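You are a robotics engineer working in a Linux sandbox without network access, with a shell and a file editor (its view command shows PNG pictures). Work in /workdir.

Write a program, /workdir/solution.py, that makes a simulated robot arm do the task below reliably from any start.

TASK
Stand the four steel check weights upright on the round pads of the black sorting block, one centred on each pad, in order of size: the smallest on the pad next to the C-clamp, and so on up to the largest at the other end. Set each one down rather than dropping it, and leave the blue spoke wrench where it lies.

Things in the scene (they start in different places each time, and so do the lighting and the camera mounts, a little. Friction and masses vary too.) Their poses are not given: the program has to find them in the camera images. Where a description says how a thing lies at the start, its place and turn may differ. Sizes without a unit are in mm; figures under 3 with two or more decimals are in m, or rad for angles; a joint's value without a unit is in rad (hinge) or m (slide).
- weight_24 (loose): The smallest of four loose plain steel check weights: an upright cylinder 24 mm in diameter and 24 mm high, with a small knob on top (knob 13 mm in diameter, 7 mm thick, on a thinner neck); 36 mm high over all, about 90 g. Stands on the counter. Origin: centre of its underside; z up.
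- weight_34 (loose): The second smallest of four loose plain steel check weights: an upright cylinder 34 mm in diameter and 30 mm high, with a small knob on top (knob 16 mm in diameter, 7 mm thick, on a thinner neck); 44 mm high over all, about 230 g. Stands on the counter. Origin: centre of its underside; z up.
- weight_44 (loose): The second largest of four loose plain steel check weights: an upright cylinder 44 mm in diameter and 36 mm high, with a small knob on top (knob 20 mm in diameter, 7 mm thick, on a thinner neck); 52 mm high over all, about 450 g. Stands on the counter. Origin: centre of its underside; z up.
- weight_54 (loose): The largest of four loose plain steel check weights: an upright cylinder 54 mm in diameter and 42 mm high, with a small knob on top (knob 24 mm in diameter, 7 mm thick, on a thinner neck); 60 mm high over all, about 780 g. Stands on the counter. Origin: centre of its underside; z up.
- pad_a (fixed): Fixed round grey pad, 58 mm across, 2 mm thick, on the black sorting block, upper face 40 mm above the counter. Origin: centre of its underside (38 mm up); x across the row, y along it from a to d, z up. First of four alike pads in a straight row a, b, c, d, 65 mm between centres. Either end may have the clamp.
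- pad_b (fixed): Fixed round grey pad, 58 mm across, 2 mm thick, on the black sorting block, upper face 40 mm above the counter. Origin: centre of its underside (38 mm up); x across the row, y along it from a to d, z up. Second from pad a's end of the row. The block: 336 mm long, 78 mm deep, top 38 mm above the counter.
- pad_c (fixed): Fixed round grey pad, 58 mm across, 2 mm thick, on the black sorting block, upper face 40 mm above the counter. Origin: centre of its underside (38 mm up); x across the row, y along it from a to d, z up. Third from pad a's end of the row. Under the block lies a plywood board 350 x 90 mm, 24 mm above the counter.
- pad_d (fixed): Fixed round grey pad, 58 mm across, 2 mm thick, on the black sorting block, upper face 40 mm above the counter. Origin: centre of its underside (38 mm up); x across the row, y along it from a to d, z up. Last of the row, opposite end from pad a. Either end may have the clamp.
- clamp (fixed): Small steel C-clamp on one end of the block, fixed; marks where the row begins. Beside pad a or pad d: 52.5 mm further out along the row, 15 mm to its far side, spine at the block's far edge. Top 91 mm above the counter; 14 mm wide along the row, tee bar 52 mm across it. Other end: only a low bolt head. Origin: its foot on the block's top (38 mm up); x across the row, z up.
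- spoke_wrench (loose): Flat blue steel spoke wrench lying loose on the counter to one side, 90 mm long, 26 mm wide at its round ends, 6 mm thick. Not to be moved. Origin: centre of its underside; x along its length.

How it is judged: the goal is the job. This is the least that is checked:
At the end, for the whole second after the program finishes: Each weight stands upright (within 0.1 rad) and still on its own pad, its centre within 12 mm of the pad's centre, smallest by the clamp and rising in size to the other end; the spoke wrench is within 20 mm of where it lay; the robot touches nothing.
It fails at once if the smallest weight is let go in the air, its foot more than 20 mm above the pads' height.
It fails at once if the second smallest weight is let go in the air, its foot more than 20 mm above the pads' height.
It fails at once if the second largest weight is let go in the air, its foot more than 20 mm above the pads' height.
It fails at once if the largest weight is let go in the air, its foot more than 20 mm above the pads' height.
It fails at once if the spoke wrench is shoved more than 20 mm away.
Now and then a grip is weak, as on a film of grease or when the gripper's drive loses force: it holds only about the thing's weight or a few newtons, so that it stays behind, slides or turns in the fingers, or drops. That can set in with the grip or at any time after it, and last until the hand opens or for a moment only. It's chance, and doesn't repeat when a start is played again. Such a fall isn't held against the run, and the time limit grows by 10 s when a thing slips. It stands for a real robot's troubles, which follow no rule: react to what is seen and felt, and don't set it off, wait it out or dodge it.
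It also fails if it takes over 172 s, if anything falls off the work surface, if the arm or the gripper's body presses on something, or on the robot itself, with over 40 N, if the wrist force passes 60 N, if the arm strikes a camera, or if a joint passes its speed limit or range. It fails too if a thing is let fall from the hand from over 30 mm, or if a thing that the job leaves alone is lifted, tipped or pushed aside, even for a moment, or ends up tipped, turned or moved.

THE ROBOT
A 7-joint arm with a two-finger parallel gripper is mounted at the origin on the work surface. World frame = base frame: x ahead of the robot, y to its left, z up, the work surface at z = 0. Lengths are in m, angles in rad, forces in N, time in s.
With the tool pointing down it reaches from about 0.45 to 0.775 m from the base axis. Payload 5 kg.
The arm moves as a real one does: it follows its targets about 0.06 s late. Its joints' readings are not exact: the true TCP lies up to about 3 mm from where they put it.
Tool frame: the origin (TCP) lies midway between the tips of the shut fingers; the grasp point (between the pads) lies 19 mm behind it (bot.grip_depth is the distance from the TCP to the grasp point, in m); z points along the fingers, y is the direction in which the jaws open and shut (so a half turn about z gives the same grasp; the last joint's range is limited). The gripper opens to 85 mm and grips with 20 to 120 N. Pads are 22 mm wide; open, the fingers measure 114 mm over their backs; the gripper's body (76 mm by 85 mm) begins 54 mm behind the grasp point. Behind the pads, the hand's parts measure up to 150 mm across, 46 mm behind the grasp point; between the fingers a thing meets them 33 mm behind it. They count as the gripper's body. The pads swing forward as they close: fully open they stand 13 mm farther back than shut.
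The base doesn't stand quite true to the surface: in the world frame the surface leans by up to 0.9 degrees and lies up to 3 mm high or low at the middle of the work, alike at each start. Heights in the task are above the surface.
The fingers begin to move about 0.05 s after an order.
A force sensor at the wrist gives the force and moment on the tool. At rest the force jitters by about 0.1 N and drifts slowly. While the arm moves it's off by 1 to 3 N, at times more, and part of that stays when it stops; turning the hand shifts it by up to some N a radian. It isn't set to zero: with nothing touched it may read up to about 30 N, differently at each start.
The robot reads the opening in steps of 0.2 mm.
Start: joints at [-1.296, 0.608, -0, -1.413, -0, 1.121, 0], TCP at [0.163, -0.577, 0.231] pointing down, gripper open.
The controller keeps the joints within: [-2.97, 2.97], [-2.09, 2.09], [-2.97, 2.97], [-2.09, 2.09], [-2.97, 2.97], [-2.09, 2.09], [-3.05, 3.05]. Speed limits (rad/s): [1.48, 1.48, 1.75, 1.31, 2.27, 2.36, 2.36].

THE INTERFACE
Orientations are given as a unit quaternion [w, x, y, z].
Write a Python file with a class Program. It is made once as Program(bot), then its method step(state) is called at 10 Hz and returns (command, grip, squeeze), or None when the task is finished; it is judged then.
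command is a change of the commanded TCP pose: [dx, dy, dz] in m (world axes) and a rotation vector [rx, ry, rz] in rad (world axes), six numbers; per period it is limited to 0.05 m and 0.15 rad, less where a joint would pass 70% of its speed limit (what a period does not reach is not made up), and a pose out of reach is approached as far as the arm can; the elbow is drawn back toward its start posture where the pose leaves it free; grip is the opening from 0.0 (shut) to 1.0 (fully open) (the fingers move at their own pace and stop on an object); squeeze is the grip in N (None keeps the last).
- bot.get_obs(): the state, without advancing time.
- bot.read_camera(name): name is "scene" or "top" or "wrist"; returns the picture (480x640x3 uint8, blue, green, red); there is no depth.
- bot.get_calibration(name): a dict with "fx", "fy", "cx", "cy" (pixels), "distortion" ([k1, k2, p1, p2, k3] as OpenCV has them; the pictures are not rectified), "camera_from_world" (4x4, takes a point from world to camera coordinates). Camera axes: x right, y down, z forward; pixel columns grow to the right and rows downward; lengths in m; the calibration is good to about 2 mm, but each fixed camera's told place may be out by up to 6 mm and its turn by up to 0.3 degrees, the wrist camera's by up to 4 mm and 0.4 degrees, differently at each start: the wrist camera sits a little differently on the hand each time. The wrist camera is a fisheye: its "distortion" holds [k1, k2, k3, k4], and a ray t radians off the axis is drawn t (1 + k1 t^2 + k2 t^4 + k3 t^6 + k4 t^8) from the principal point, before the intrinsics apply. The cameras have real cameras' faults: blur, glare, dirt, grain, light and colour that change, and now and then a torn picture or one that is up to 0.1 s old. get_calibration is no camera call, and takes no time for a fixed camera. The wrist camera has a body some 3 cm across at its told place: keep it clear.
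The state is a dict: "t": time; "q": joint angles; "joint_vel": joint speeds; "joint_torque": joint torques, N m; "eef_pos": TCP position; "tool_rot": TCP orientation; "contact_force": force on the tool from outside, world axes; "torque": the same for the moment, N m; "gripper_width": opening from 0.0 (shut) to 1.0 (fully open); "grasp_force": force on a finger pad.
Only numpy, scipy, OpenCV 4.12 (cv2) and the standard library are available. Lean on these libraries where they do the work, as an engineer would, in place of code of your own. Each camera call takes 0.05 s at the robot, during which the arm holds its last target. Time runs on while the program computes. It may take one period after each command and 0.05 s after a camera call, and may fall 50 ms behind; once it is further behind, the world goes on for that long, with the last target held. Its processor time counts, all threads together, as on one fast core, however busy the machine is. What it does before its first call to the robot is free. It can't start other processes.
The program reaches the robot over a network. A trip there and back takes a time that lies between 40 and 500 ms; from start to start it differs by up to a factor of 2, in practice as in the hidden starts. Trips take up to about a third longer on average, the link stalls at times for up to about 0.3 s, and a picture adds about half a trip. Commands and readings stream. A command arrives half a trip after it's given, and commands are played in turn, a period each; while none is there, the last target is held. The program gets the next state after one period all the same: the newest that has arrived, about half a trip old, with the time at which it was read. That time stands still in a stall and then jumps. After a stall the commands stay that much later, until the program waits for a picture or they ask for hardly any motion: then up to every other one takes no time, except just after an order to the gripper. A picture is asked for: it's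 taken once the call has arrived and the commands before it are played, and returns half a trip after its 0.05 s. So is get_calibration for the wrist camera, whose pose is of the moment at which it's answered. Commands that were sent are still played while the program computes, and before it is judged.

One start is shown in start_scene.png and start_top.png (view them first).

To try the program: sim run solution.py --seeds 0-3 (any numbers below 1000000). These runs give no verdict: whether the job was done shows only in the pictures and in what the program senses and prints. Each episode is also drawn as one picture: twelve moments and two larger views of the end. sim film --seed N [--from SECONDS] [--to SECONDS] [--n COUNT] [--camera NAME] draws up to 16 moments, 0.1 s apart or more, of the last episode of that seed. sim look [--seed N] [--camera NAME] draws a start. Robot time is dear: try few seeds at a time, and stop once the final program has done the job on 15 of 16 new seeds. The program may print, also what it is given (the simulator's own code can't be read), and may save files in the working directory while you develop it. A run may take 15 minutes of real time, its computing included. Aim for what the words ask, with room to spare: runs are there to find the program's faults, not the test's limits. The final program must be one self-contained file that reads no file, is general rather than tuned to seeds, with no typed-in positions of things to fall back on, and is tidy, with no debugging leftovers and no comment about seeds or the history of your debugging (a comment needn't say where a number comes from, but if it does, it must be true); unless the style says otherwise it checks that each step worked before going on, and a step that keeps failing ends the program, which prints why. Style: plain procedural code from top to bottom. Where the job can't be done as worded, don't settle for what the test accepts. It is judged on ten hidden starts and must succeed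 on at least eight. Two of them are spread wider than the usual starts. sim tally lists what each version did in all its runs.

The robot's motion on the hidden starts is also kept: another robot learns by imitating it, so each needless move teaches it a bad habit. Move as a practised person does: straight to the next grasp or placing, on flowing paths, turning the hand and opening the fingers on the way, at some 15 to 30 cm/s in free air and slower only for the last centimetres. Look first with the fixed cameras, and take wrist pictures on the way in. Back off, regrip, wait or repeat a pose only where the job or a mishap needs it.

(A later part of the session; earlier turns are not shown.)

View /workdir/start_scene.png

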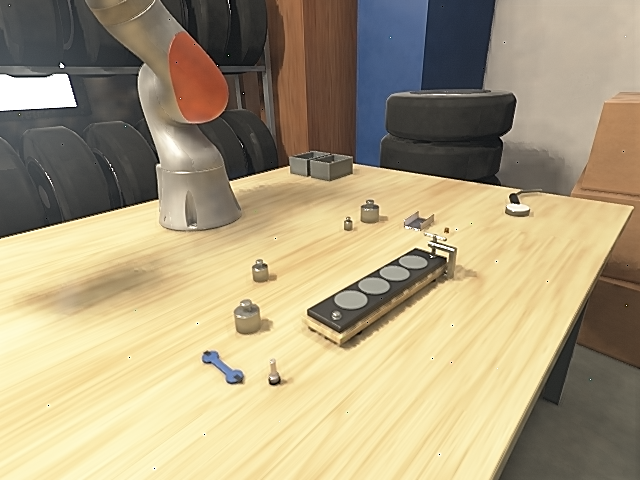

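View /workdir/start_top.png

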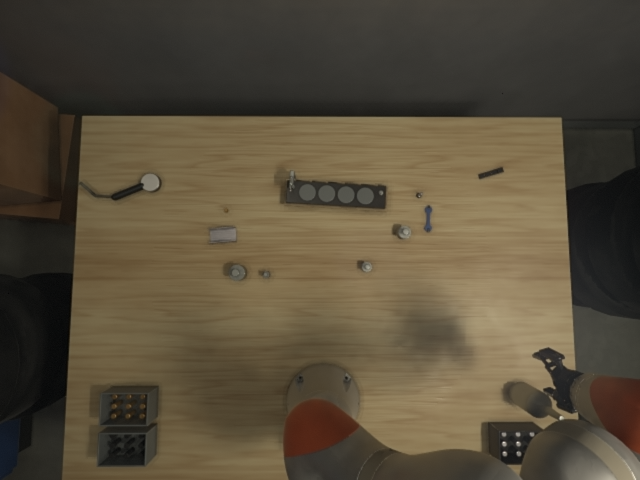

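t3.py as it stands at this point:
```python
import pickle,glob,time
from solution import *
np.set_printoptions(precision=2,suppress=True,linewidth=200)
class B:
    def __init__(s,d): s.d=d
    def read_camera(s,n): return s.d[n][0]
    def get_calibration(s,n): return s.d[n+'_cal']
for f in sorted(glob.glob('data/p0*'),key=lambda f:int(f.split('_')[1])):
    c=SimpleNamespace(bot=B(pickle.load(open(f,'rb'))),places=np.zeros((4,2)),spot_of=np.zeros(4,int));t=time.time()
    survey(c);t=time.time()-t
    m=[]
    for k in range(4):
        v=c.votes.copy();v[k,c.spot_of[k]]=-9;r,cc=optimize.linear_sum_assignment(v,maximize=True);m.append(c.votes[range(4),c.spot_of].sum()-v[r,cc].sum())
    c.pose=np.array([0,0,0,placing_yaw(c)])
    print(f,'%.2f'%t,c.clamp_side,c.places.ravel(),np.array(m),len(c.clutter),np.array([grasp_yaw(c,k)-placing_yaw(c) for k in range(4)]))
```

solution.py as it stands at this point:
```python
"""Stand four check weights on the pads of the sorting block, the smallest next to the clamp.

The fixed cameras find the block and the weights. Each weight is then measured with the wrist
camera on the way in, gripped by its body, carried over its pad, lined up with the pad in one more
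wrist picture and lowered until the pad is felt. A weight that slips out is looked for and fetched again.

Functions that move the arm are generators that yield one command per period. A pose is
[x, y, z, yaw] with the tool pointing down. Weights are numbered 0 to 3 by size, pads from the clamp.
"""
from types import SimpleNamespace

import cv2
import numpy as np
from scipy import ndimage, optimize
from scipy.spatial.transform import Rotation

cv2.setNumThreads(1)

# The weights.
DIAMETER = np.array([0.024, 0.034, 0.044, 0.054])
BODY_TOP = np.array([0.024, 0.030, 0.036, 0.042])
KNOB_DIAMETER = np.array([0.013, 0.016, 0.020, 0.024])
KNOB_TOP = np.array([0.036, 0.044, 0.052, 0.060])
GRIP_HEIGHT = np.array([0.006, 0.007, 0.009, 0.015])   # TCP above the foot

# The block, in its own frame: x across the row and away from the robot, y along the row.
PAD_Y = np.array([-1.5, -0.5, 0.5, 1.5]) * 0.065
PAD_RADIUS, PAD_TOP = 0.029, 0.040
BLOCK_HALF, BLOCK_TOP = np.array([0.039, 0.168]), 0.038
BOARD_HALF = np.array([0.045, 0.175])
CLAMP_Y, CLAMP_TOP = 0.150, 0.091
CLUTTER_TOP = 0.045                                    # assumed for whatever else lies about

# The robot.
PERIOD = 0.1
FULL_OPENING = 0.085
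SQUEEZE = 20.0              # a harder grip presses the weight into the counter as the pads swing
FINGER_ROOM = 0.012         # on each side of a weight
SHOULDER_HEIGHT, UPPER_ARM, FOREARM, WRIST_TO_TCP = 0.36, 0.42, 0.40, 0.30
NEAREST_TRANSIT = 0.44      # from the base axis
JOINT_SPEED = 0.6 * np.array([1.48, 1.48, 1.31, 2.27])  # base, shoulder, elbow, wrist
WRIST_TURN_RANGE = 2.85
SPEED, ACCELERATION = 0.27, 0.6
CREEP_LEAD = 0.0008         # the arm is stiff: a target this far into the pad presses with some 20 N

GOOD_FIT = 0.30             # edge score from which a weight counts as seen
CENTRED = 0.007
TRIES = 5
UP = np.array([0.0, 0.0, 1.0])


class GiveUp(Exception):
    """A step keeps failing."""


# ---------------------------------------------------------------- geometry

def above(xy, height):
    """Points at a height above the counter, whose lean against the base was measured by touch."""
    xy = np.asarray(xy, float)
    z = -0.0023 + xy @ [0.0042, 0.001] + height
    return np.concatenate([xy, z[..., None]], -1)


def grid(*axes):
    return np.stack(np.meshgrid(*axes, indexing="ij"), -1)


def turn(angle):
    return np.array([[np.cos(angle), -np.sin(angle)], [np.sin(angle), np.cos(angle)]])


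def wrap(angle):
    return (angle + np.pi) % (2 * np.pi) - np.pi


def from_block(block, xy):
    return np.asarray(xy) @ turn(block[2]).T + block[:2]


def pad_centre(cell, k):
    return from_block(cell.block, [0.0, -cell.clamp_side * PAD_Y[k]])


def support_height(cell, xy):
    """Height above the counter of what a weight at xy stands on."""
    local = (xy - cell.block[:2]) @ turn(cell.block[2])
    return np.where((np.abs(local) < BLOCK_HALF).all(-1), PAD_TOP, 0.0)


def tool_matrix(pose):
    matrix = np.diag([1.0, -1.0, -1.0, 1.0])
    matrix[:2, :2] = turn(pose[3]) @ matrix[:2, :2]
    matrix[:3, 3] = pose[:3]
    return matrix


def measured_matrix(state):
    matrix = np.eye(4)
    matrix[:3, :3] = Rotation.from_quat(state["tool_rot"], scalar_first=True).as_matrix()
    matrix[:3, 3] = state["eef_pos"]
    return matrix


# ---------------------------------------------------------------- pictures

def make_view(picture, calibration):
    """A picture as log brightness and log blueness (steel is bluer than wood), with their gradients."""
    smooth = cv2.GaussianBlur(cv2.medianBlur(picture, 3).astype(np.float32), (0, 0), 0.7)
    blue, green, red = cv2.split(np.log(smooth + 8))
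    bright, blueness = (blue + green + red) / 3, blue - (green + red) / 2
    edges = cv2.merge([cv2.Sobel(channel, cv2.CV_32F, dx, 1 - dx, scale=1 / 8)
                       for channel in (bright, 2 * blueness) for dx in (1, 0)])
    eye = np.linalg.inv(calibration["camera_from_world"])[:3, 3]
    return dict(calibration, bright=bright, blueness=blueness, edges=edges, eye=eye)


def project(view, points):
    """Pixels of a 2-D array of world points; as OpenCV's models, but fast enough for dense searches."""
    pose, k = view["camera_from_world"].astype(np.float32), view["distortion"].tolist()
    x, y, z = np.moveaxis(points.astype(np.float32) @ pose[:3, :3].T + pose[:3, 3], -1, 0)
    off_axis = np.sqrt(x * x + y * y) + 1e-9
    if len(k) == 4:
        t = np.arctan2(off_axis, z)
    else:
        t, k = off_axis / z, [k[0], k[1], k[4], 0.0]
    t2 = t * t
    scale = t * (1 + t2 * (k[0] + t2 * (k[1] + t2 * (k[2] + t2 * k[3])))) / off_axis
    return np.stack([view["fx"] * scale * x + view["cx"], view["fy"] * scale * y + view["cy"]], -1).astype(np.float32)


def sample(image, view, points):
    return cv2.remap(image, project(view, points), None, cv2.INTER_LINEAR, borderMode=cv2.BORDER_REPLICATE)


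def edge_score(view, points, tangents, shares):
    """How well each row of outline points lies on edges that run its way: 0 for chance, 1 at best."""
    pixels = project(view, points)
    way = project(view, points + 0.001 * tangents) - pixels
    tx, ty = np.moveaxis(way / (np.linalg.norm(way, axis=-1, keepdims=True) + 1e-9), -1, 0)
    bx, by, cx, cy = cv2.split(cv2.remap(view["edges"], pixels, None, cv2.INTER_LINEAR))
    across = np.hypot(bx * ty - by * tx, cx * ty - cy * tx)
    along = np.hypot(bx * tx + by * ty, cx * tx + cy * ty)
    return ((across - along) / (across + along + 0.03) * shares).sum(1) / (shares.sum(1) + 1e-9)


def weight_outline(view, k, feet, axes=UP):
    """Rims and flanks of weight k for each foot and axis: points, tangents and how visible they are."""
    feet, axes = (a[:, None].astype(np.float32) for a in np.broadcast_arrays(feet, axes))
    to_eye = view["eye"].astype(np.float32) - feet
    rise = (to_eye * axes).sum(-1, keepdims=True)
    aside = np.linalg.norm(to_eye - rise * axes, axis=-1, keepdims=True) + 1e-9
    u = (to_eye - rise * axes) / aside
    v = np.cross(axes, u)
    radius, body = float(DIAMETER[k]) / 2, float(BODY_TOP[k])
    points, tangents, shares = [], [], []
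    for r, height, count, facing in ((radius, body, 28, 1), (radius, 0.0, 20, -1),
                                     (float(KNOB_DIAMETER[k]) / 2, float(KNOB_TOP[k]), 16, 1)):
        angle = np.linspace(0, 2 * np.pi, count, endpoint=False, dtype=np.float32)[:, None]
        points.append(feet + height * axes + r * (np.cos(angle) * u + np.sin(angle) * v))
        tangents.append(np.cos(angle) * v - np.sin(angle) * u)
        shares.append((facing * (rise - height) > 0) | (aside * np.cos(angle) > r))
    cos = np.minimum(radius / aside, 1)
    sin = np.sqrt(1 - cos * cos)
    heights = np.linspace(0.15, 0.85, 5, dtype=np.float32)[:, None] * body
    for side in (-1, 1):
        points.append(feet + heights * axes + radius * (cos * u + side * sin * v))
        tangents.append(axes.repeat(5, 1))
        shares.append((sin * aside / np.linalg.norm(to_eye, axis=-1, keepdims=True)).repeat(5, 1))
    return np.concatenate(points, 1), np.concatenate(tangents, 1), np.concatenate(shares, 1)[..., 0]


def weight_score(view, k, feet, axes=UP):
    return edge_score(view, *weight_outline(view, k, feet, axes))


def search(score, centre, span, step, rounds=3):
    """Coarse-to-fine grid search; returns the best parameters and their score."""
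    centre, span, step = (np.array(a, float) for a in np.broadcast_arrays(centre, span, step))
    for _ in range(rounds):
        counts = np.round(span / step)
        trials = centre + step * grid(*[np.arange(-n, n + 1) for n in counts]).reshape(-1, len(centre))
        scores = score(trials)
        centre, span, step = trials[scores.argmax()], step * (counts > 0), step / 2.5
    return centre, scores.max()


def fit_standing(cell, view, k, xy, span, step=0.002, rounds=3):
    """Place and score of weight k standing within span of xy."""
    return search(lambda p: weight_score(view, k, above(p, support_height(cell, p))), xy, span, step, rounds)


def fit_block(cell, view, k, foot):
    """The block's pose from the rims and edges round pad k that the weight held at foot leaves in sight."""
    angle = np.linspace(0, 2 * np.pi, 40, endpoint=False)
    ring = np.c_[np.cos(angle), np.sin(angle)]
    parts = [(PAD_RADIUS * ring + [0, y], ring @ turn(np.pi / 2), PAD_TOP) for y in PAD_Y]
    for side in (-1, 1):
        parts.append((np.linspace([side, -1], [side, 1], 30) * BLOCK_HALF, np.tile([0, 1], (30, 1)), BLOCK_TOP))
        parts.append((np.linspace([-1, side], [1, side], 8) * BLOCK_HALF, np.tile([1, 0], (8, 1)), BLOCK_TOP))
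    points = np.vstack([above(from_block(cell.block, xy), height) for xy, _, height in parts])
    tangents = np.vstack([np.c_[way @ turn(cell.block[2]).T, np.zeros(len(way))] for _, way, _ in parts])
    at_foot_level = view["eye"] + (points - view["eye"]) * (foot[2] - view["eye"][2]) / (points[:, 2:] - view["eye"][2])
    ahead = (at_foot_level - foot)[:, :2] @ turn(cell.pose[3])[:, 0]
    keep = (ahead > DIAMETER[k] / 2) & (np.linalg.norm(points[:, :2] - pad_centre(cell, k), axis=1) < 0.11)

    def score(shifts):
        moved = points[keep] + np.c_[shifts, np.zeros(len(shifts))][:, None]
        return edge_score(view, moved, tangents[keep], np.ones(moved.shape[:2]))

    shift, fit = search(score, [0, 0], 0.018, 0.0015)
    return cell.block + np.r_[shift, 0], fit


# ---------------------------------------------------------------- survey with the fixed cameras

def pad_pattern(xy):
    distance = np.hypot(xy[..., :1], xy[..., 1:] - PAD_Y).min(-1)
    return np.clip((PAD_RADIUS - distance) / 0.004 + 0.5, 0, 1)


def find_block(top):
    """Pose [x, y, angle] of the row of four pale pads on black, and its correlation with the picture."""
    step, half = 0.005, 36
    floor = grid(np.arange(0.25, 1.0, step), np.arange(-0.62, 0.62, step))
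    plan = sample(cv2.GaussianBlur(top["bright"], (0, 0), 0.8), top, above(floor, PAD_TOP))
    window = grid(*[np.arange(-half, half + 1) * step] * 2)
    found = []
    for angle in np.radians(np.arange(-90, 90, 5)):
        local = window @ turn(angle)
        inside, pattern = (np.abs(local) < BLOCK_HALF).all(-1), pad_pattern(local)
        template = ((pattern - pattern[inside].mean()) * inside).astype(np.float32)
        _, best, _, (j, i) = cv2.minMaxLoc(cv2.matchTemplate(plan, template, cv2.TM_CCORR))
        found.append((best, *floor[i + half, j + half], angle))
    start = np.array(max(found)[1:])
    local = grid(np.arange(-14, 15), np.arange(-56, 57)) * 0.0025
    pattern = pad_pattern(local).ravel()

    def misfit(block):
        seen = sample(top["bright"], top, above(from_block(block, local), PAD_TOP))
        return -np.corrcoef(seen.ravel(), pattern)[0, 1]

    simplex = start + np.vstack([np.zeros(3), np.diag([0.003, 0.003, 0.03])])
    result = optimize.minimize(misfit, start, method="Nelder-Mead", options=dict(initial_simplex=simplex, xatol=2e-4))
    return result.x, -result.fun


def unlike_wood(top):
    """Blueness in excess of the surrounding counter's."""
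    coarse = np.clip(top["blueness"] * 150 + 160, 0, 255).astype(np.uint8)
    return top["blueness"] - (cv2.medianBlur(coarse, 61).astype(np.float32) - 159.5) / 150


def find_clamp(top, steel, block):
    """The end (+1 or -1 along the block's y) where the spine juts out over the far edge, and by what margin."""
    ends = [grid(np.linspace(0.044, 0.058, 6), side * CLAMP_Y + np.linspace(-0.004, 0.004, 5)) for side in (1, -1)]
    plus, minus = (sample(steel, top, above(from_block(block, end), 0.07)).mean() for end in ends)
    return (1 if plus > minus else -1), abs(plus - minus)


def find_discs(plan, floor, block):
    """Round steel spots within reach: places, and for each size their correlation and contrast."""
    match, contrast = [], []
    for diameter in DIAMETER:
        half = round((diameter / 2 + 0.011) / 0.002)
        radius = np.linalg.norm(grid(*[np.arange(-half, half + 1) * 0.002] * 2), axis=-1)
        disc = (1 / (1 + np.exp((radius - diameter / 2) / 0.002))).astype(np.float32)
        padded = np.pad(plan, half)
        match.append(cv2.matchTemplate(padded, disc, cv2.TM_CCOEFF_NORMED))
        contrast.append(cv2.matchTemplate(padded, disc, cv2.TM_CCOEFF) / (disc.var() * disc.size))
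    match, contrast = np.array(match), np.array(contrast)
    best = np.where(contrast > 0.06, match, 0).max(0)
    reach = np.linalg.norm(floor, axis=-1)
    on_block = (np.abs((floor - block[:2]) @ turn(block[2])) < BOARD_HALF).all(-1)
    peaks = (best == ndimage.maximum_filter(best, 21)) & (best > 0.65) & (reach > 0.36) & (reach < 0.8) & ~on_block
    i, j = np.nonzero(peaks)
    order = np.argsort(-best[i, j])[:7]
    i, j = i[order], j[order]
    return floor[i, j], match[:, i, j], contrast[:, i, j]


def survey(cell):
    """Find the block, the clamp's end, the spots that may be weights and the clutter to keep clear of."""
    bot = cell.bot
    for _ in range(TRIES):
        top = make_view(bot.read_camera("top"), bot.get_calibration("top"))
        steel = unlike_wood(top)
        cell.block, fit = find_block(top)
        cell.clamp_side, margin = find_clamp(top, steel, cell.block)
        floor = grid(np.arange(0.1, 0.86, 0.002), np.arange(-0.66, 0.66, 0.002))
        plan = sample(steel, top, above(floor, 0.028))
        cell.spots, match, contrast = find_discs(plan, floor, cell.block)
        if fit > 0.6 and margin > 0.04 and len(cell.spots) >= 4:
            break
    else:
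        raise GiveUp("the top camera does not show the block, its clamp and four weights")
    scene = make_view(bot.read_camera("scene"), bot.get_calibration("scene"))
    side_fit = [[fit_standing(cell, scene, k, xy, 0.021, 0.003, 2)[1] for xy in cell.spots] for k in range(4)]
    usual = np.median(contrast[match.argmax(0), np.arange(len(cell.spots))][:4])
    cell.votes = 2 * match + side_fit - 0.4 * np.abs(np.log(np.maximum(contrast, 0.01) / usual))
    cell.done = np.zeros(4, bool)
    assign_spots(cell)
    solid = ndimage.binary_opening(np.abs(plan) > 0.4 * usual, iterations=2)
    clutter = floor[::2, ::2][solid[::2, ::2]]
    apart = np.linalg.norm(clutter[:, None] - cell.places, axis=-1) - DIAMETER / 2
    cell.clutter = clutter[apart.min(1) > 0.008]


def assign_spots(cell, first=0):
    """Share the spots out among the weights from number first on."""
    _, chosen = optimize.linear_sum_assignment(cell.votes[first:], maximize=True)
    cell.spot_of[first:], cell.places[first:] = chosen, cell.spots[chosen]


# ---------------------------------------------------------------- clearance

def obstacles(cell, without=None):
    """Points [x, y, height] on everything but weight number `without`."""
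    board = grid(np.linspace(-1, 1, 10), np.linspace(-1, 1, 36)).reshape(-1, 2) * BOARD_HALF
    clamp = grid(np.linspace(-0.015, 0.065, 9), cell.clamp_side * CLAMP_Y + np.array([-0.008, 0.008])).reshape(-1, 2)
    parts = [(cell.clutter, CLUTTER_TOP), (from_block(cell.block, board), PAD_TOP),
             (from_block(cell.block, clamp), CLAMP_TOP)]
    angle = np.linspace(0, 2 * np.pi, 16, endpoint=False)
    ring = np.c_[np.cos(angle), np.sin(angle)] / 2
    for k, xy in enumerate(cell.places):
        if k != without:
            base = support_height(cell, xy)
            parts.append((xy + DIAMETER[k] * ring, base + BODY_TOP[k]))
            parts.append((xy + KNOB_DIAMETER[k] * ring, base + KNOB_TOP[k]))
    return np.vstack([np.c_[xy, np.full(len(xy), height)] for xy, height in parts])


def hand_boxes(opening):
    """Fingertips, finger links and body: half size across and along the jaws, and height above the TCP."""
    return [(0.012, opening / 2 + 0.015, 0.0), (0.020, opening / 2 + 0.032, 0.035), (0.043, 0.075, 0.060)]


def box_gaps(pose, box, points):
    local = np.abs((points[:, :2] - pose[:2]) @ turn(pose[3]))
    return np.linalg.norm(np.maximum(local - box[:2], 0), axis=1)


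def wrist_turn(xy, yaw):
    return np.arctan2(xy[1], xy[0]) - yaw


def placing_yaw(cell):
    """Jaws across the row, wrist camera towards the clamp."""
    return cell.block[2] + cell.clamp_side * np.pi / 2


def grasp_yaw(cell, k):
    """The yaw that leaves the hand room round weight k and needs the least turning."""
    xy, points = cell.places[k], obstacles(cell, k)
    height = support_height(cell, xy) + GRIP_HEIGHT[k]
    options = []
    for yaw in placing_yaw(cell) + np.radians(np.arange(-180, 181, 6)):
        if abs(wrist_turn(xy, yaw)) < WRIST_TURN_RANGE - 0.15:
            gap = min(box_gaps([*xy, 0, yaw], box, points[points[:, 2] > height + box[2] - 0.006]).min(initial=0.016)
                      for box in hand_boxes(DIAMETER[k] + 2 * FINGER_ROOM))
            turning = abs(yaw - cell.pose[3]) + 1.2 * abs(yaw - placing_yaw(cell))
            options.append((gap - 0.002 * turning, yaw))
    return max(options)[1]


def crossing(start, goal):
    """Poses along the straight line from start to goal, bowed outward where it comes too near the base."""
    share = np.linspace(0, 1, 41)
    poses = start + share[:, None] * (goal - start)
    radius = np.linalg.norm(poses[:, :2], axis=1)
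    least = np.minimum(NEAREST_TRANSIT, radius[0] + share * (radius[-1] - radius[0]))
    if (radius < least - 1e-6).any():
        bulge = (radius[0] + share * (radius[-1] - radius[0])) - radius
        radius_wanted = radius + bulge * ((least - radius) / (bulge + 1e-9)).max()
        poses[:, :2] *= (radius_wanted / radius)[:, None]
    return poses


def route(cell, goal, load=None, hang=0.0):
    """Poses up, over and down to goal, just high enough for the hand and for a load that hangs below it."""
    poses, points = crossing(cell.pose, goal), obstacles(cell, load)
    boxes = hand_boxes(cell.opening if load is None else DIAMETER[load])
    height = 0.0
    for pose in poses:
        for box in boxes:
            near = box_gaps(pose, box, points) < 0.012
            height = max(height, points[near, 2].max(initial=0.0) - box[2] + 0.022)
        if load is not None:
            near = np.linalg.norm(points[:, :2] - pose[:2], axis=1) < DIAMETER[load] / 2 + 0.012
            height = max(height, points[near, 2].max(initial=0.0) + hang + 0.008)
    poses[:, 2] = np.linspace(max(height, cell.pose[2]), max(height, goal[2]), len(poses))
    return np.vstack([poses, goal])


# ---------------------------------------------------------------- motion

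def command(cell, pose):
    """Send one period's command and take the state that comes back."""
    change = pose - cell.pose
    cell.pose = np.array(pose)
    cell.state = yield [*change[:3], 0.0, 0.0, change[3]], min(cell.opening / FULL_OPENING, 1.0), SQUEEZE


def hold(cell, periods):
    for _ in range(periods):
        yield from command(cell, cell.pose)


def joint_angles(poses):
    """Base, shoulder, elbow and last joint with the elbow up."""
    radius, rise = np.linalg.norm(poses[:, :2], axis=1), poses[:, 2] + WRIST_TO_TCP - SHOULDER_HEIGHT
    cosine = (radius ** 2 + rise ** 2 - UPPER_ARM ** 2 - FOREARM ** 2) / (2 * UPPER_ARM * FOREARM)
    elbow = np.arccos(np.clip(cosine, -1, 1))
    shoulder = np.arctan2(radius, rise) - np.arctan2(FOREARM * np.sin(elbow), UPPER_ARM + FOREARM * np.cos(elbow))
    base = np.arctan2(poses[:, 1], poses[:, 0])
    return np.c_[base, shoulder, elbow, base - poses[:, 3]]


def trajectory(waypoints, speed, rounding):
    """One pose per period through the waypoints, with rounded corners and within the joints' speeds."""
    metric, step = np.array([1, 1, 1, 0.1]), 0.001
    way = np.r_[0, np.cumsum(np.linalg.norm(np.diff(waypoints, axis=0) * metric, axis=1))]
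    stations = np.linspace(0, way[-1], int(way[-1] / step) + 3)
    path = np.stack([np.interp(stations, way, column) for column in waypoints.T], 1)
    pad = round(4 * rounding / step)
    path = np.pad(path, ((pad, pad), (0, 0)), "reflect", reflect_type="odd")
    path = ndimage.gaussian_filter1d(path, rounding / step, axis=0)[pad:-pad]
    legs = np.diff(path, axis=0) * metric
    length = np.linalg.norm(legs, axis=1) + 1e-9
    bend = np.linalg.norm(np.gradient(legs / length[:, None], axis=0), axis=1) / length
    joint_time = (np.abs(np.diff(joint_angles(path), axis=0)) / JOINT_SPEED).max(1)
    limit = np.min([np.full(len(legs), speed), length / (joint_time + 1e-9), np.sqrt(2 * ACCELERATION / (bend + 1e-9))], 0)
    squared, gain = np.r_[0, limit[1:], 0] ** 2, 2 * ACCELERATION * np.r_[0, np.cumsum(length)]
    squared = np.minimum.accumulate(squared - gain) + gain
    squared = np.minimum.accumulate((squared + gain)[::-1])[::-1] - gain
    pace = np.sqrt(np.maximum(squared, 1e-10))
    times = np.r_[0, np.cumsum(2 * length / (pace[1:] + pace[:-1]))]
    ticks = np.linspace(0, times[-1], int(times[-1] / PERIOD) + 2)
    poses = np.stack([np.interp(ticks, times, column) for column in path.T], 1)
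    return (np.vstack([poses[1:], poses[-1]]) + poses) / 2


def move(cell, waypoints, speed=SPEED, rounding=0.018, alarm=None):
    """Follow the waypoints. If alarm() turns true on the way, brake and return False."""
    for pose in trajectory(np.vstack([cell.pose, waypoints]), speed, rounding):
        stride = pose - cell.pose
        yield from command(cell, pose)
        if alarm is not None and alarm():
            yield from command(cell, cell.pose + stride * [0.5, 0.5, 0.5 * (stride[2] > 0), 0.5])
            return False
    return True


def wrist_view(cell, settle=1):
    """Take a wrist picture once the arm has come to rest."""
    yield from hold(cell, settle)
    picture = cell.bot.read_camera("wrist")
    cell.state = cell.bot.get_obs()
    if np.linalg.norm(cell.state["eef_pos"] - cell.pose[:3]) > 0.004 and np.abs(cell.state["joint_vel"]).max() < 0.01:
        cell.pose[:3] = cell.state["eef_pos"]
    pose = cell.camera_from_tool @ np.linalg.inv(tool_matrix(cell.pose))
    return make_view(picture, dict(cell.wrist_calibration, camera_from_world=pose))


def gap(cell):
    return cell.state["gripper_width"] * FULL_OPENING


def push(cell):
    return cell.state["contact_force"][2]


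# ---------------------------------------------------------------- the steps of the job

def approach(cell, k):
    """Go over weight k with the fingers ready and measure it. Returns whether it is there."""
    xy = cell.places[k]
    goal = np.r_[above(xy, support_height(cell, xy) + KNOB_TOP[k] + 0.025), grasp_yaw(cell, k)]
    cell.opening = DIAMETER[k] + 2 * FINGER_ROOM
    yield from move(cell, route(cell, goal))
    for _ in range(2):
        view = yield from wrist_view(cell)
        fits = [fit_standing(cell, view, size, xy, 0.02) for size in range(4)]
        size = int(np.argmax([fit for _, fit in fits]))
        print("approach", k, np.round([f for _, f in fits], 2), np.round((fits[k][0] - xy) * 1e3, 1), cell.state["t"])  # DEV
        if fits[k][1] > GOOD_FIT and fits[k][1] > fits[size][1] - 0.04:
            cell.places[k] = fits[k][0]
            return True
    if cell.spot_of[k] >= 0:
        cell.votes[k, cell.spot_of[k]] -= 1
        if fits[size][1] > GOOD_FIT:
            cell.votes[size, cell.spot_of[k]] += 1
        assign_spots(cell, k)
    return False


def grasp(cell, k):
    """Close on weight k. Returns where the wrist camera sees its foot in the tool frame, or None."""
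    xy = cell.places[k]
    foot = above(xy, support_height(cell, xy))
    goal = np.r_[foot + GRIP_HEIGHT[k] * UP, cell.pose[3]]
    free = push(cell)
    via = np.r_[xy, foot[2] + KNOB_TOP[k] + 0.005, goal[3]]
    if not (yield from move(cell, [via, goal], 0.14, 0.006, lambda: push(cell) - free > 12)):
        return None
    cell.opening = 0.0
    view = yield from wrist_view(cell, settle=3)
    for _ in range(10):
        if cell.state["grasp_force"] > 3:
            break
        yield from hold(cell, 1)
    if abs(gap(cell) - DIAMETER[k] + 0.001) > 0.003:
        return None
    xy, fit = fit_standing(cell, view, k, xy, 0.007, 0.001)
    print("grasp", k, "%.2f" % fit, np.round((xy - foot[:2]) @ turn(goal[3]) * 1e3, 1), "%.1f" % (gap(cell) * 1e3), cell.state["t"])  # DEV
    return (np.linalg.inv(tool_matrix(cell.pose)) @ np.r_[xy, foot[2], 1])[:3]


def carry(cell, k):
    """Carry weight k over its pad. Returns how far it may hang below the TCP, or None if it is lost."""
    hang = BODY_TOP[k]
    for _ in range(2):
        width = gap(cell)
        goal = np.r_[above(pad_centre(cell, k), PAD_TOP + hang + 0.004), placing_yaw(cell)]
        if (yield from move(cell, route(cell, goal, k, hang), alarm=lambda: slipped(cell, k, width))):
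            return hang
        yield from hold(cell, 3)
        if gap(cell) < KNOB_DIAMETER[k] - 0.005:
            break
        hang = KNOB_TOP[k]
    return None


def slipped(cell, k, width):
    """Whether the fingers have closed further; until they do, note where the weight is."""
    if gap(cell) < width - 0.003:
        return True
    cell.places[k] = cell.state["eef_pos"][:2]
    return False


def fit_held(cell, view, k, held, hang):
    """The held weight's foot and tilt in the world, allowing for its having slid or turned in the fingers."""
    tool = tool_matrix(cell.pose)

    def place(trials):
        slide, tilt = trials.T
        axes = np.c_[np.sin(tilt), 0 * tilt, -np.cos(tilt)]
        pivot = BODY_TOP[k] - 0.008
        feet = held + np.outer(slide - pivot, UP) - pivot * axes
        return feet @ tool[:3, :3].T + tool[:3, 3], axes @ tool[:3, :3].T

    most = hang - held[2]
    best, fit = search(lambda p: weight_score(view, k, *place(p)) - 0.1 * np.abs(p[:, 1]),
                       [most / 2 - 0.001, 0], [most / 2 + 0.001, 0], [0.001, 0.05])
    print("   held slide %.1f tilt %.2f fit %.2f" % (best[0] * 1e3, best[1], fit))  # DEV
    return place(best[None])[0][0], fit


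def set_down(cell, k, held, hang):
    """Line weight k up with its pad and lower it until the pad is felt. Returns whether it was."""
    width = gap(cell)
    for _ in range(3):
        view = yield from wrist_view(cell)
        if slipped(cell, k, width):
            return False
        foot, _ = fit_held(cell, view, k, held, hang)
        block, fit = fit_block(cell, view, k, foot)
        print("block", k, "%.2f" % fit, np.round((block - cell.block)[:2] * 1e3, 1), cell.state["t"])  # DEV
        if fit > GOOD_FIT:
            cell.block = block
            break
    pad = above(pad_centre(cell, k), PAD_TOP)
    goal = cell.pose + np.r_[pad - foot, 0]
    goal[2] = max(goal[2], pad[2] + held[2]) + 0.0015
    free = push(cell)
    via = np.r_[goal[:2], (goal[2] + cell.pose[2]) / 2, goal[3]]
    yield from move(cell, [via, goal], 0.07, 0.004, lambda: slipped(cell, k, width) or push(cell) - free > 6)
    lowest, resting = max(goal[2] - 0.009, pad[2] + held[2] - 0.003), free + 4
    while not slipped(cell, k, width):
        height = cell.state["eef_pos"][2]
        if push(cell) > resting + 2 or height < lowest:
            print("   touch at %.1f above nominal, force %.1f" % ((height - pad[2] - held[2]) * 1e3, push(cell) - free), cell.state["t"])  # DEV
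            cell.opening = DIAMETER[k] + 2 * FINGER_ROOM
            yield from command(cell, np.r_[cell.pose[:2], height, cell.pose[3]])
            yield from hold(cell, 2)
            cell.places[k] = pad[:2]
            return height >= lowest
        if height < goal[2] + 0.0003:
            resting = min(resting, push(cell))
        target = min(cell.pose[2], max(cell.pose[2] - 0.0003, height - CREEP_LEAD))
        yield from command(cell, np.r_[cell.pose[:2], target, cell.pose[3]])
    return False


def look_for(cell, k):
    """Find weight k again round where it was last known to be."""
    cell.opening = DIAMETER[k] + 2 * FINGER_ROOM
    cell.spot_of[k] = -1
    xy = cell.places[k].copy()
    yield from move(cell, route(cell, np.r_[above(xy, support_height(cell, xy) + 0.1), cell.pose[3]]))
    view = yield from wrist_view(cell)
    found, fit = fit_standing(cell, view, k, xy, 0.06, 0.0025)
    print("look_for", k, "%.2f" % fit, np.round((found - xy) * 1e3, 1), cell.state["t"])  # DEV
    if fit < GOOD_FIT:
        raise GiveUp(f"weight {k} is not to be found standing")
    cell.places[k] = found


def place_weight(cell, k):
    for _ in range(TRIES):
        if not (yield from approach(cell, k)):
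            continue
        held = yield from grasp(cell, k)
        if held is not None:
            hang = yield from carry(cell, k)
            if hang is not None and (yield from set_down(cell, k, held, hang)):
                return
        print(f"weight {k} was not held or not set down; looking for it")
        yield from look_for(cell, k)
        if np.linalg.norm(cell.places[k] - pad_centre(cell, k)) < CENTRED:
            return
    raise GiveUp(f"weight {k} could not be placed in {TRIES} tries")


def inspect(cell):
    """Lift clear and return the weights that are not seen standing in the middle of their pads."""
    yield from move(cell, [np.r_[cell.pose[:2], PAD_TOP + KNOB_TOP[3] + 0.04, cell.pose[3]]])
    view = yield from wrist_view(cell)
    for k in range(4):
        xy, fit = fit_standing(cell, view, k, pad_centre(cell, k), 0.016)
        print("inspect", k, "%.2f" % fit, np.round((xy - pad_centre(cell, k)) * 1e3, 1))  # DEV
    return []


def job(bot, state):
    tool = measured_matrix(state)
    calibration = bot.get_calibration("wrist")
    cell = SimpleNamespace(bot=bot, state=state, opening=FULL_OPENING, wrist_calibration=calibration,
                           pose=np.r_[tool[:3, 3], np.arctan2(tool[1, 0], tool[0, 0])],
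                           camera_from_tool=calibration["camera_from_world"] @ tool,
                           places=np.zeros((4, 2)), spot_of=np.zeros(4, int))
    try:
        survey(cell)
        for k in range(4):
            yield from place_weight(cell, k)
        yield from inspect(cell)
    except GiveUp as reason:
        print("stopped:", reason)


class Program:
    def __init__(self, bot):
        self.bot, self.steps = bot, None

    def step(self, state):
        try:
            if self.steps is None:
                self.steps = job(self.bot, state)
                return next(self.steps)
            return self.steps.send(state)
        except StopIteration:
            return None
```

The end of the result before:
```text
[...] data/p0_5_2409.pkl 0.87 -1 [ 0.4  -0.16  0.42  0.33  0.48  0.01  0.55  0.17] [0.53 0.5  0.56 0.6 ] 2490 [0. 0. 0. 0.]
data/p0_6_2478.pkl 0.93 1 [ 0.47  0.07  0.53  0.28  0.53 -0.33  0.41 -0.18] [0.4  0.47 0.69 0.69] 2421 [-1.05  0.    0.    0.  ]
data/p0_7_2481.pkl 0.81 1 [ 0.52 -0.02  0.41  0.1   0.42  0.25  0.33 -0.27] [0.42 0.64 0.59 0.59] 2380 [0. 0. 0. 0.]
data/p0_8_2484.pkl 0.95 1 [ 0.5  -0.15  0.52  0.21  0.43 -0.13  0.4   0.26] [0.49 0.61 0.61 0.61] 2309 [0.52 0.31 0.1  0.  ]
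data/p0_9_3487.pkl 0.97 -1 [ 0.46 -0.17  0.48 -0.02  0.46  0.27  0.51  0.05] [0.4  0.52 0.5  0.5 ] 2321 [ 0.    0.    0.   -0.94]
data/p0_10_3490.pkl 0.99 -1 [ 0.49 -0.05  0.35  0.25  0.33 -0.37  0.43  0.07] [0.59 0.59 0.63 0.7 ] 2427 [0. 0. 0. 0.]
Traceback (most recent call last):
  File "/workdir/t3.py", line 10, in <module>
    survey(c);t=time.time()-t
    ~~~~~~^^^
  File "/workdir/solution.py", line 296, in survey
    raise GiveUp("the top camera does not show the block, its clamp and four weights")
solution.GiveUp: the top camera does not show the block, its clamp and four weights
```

```bash
cd /workdir; cat > t4.py <<'E'
import pickle,glob,time
from solution import *
for f in sorted(glob.glob('data/p0*'),key=lambda f:int(f.split('_')[1])):
    d=pickle.load(open(f,'rb'));top=make_view(d['top'][0],d['top_cal']);t=time.time();b,s=find_block(top);print(b,s,find_clamp(top,unlike_wood(top),b),time.time()-t)
E
python3 t4.py | tail -2
python3 - <<'E'
s=open('/workdir/solution.py').read()
s=s.replace('''    plan = sample(cv2.GaussianBlur(top["bright"], (0, 0), 0.8), top, above(floor, PAD_TOP))
''','''    plan = sample(cv2.GaussianBlur(top["bright"], (0, 0), 0.8), top, above(floor, PAD_TOP))
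    plan -= cv2.GaussianBlur(plan, (0, 0), 5)
    plan /= np.sqrt(cv2.GaussianBlur(plan * plan, (0, 0), 5) + 0.02 ** 2)
''')
open('/workdir/solution.py','w').write(s)
E
python3 t4.py;python3 t3.py | tail -1
```

```text
[ 0.63532013  0.03437002 -0.04728103] 0.9761192125560018 (-1, np.float32(0.20998374)) 0.15035009384155273
[ 0.82819715 -0.0996987   1.48994317] 0.3700288474970755 (1, np.float32(0.19908379)) 0.16573262214660645
[ 0.67193886 -0.13963766 -0.23361719] 0.9735203330635667 (1, np.float32(0.23753227)) 0.15324902534484863
[ 0.61981372 -0.06355155 -0.63374691] 0.9530899163473978 (1, np.float32(0.16146211)) 0.1680741310119629
[0.60031603 0.0195465  0.30934383] 0.9693261354653083 (1, np.float32(0.19136313)) 0.19644975662231445
[ 0.64710531 -0.03849975 -0.17081638] 0.9012973644696591 (-1, np.float32(0.23686093)) 0.17729783058166504
[0.61890873 0.04533613 0.54942447] 0.9504223080614719 (-1, np.float32(0.22014947)) 0.19596409797668457
[ 0.62193331 -0.08193072 -0.36459205] 0.9752770672375521 (-1, np.float32(0.21904774)) 0.20216155052185059
[ 0.56187325 -0.00205885 -0.18004779] 0.9640190478349759 (1, np.float32(0.23402797)) 0.2024064064025879
[0.65006552 0.00269009 0.00184077] 0.9190067957390753 (1, np.float32(0.24521616)) 0.1320657730102539
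[0.66024091 0.04125119 0.2426194 ] 0.948724703331192 (1, np.float32(0.30527544)) 0.203963041305542
[0.61852494 0.0177436  0.12389343] 0.974960626392086 (-1, np.float32(0.2381302)) 0.20248627662658691
[ 0.63532013  0.03437002 -0.04728103] 0.9761192125560018 (-1, np.float32(0.20998374)) 0.20475101470947266
[ 0.67136512  0.01079223 -0.08498479] 0.8703211422609973 (-1, np.float32(0.14659303)) 0.20909881591796875
data/p0_11_3493.pkl 0.83 -1 [ 0.51  0.03  0.49 -0.34  0.45 -0.01  0.35  0.34] [0.4  0.58 0.31 0.31] 3114 [-0.84 -0.84  0.    2.2 ]
```

```bash
cd /workdir; cat > go.sh <<'E'
cat solution.py rec.py > dev.py; sim run dev.py --seeds $1
E
sh go.sh 0-3
```

```text
seed 0: ran (44.91 s, 0.17 s of it while the program computed)
  peaks (forces smoothed over 0.04 s; joint_speed as a share of its limit): {'wrist_N': 16.21, 'joint_speed': 0.59}
  printed:
    ID 7173
    approach 0 [0.48 0.24 0.2  0.15] [-2.5 -2.3] 4.6917
    grasp 0 0.41 [-0.6 -1.8] 22.8 6.2167
       held slide 1.0 tilt 0.00 fit 0.38
    block 0 0.61 [-4.1 -3.6] 8.6833
       touch at -0.6 above nominal, force 5.9 11.3917
    approach 1 [0.31 0.39 0.19 0.16] [-6.  -2.8] 13.95
    grasp 1 0.41 [ 1.4 -2. ] 33.0 15.4833
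       held slide -0.5 tilt 0.00 fit 0.40
    block 1 0.73 [0.2 0.9] 17.7333
       touch at 0.0 above nominal, force 9.5 19.75
    approach 2 [0.31 0.3  0.51 0.3 ] [-5.5 -5.5] 22.65
    grasp 2 0.55 [-0.  -1.4] 43.2 24.4167
       held slide 0.3 tilt 0.00 fit 0.52
    block 2 0.68 [ 0.6 -0.4] 27.6083
       touch at 0.0 above nominal, force 5.0 29.7
    approach 3 [0.16 0.29 0.34 0.62] [-4.8 -9.2] 33.8083
    grasp 3 0.57 [-0.5 -1.7] 53.1 35.5083
       held slide 0.9 tilt 0.00 fit 0.53
    block 3 0.68 [0.  0.4] 39.725
       touch at 0.2 above nominal, force 3.0 41.7333
    inspect 0 0.32 [-2.3  1.5]
    inspect 1 0.48 [-2.3  0.8]
    inspect 2 0.57 [-0.5  0.4]
    inspect 3 0.54 [-0.5  0. ]
seed 1: ran (44.32 s, 0.17 s of it while the program computed)
  peaks (forces smoothed over 0.04 s; joint_speed as a share of its limit): {'wrist_N': 20.56, 'joint_speed': 0.47}
  printed:
    ID 2608
    approach 0 [0.55 0.28 0.2  0.14] [  2.3 -10.3] 4.85
    grasp 0 0.40 [-0.2  2.2] 22.8 6.3667
       held slide 0.0 tilt 0.00 fit 0.43
    block 0 0.62 [  2.8 -11.4] 8.6
       touch at -0.4 above nominal, force 4.0 10.7
    approach 1 [0.32 0.55 0.29 0.21] [ 0. -8.] 13.1
    grasp 1 0.45 [-0.2  2.4] 33.0 14.5833
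       held slide 3.9 tilt 0.00 fit 0.41
    block 1 0.76 [0.  0.8] 16.8083
       touch at -0.0 above nominal, force 6.4 20.375
    approach 2 [0.29 0.38 0.61 0.32] [  3.2 -10.8] 23.325
    grasp 2 0.50 [0.2 3.6] 43.2 24.9333
       held slide -0.1 tilt 0.00 fit 0.44
    block 2 0.73 [ 0.  -0.4] 27.3917
       touch at 0.0 above nominal, force 7.3 29.3
    approach 3 [0.22 0.27 0.38 0.53] [ -0.3 -12.5] 32.6
    grasp 3 0.49 [-0.7  2.5] 53.1 34.2083
       held slide 3.1 tilt 0.00 fit 0.57
    block 3 0.72 [0.2 0.2] 37.8083
       touch at 0.8 above nominal, force 2.5 41.0167
    inspect 0 0.35 [-2.  -0.3]
    inspect 1 0.48 [-2.   2.3]
    inspect 2 0.58 [-0.5 -0.5]
    inspect 3 0.60 [-0.3  0.8]
seed 2: ran (46.36 s, 0.32 s of it while the program computed)
  peaks (forces smoothed over 0.04 s; joint_speed as a share of its limit): {'wrist_N': 19.77, 'joint_speed': 0.57}
  printed:
    ID 3545
    approach 0 [0.54 0.26 0.24 0.2 ] [-8.  -1.7] 5.3417
    grasp 0 0.44 [-0.7 -1. ] 22.8 7.0083
       held slide 1.0 tilt 0.00 fit 0.44
    block 0 0.63 [-8.1 -3.4] 9.4167
       touch at -0.4 above nominal, force 4.2 12.5167
    approach 1 [0.36 0.55 0.29 0.22] [-5.5 -1.1] 15.775
    grasp 1 0.50 [ 0.3 -0.8] 33.0 17.3917
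       held slide 0.7 tilt 0.00 fit 0.49
    block 1 0.72 [0.2 0. ] 20.25
       touch at 0.0 above nominal, force 7.2 22.8167
    approach 2 [0.34 0.34 0.53 0.29] [-7.7 -2.9] 25.6417
    grasp 2 0.52 [-0.1 -2.2] 43.2 27.5083
       held slide 0.5 tilt 0.00 fit 0.41
    block 2 0.71 [0.2 0. ] 29.975
       touch at -0.1 above nominal, force 2.8 32.45
    approach 3 [0.41 0.27 0.31 0.56] [-9.5 -6. ] 35.7083
    grasp 3 0.53 [ 0.4 -0.2] 53.1 37.4583
       held slide 0.3 tilt 0.00 fit 0.44
    block 3 0.70 [0. 0.] 40.9333
       touch at 0.3 above nominal, force 2.4 43.0083
    inspect 0 0.37 [0.  1.2]
    inspect 1 0.42 [0.5 0.8]
    inspect 2 0.51 [-1.2  1.2]
    inspect 3 0.54 [0. 0.]
seed 3: ran (46.07 s, 0.21 s of it while the program computed)
  peaks (forces smoothed over 0.04 s; joint_speed as a share of its limit): {'wrist_N': 19.9, 'joint_speed': 0.56}
  printed:
    ID 2259
    approach 0 [0.48 0.29 0.21 0.13] [-0.3  3.2] 5.0583
    grasp 0 0.39 [-0.9 -0.8] 22.8 6.7583
       held slide 1.0 tilt 0.00 fit 0.28
    block 0 0.58 [-2.4  3.9] 9.2167
       touch at -0.2 above nominal, force 7.6 12.5083
    approach 1 [0.32 0.51 0.3  0.23] [-2.   3.1] 16.0333
    grasp 1 0.48 [-0.8 -0.5] 33.0 17.8083
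       held slide 0.5 tilt 0.00 fit 0.40
    block 1 0.77 [0.4 0. ] 20.6917
       touch at 0.1 above nominal, force 3.8 23.025
    approach 2 [0.26 0.31 0.53 0.31] [-1.5  8.3] 26.7
    grasp 2 0.53 [ 0.2 -1.1] 43.2 28.4833
       held slide -0.7 tilt 0.00 fit 0.43
    block 2 0.77 [ 0.4 -0.2] 31.925
       touch at -0.0 above nominal, force 2.8 34.275
    approach 3 [0.26 0.36 0.34 0.61] [-2.   2.3] 36.875
    grasp 3 0.57 [-0.3 -0.5] 53.1 38.6583
       held slide 12.8 tilt 0.00 fit 0.40
    block 3 0.71 [0.6 0. ] 40.9833
       touch at 13.0 above nominal, force 2.1 42.7333
    inspect 0 0.41 [ 0.3 -0.8]
    inspect 1 0.51 [ 0.8 -0.8]
    inspect 2 0.54 [0.3 1.4]
    inspect 3 0.48 [ 1.6 -1.1]
seed 0 drawn, picture: /workdir/pics/film_19_0.png
seed 1 drawn, picture: /workdir/pics/film_19_1.png
seed 2 drawn, picture: /workdir/pics/film_19_2.png
seed 3 drawn, picture: /workdir/pics/film_19_3.png
4 run
```

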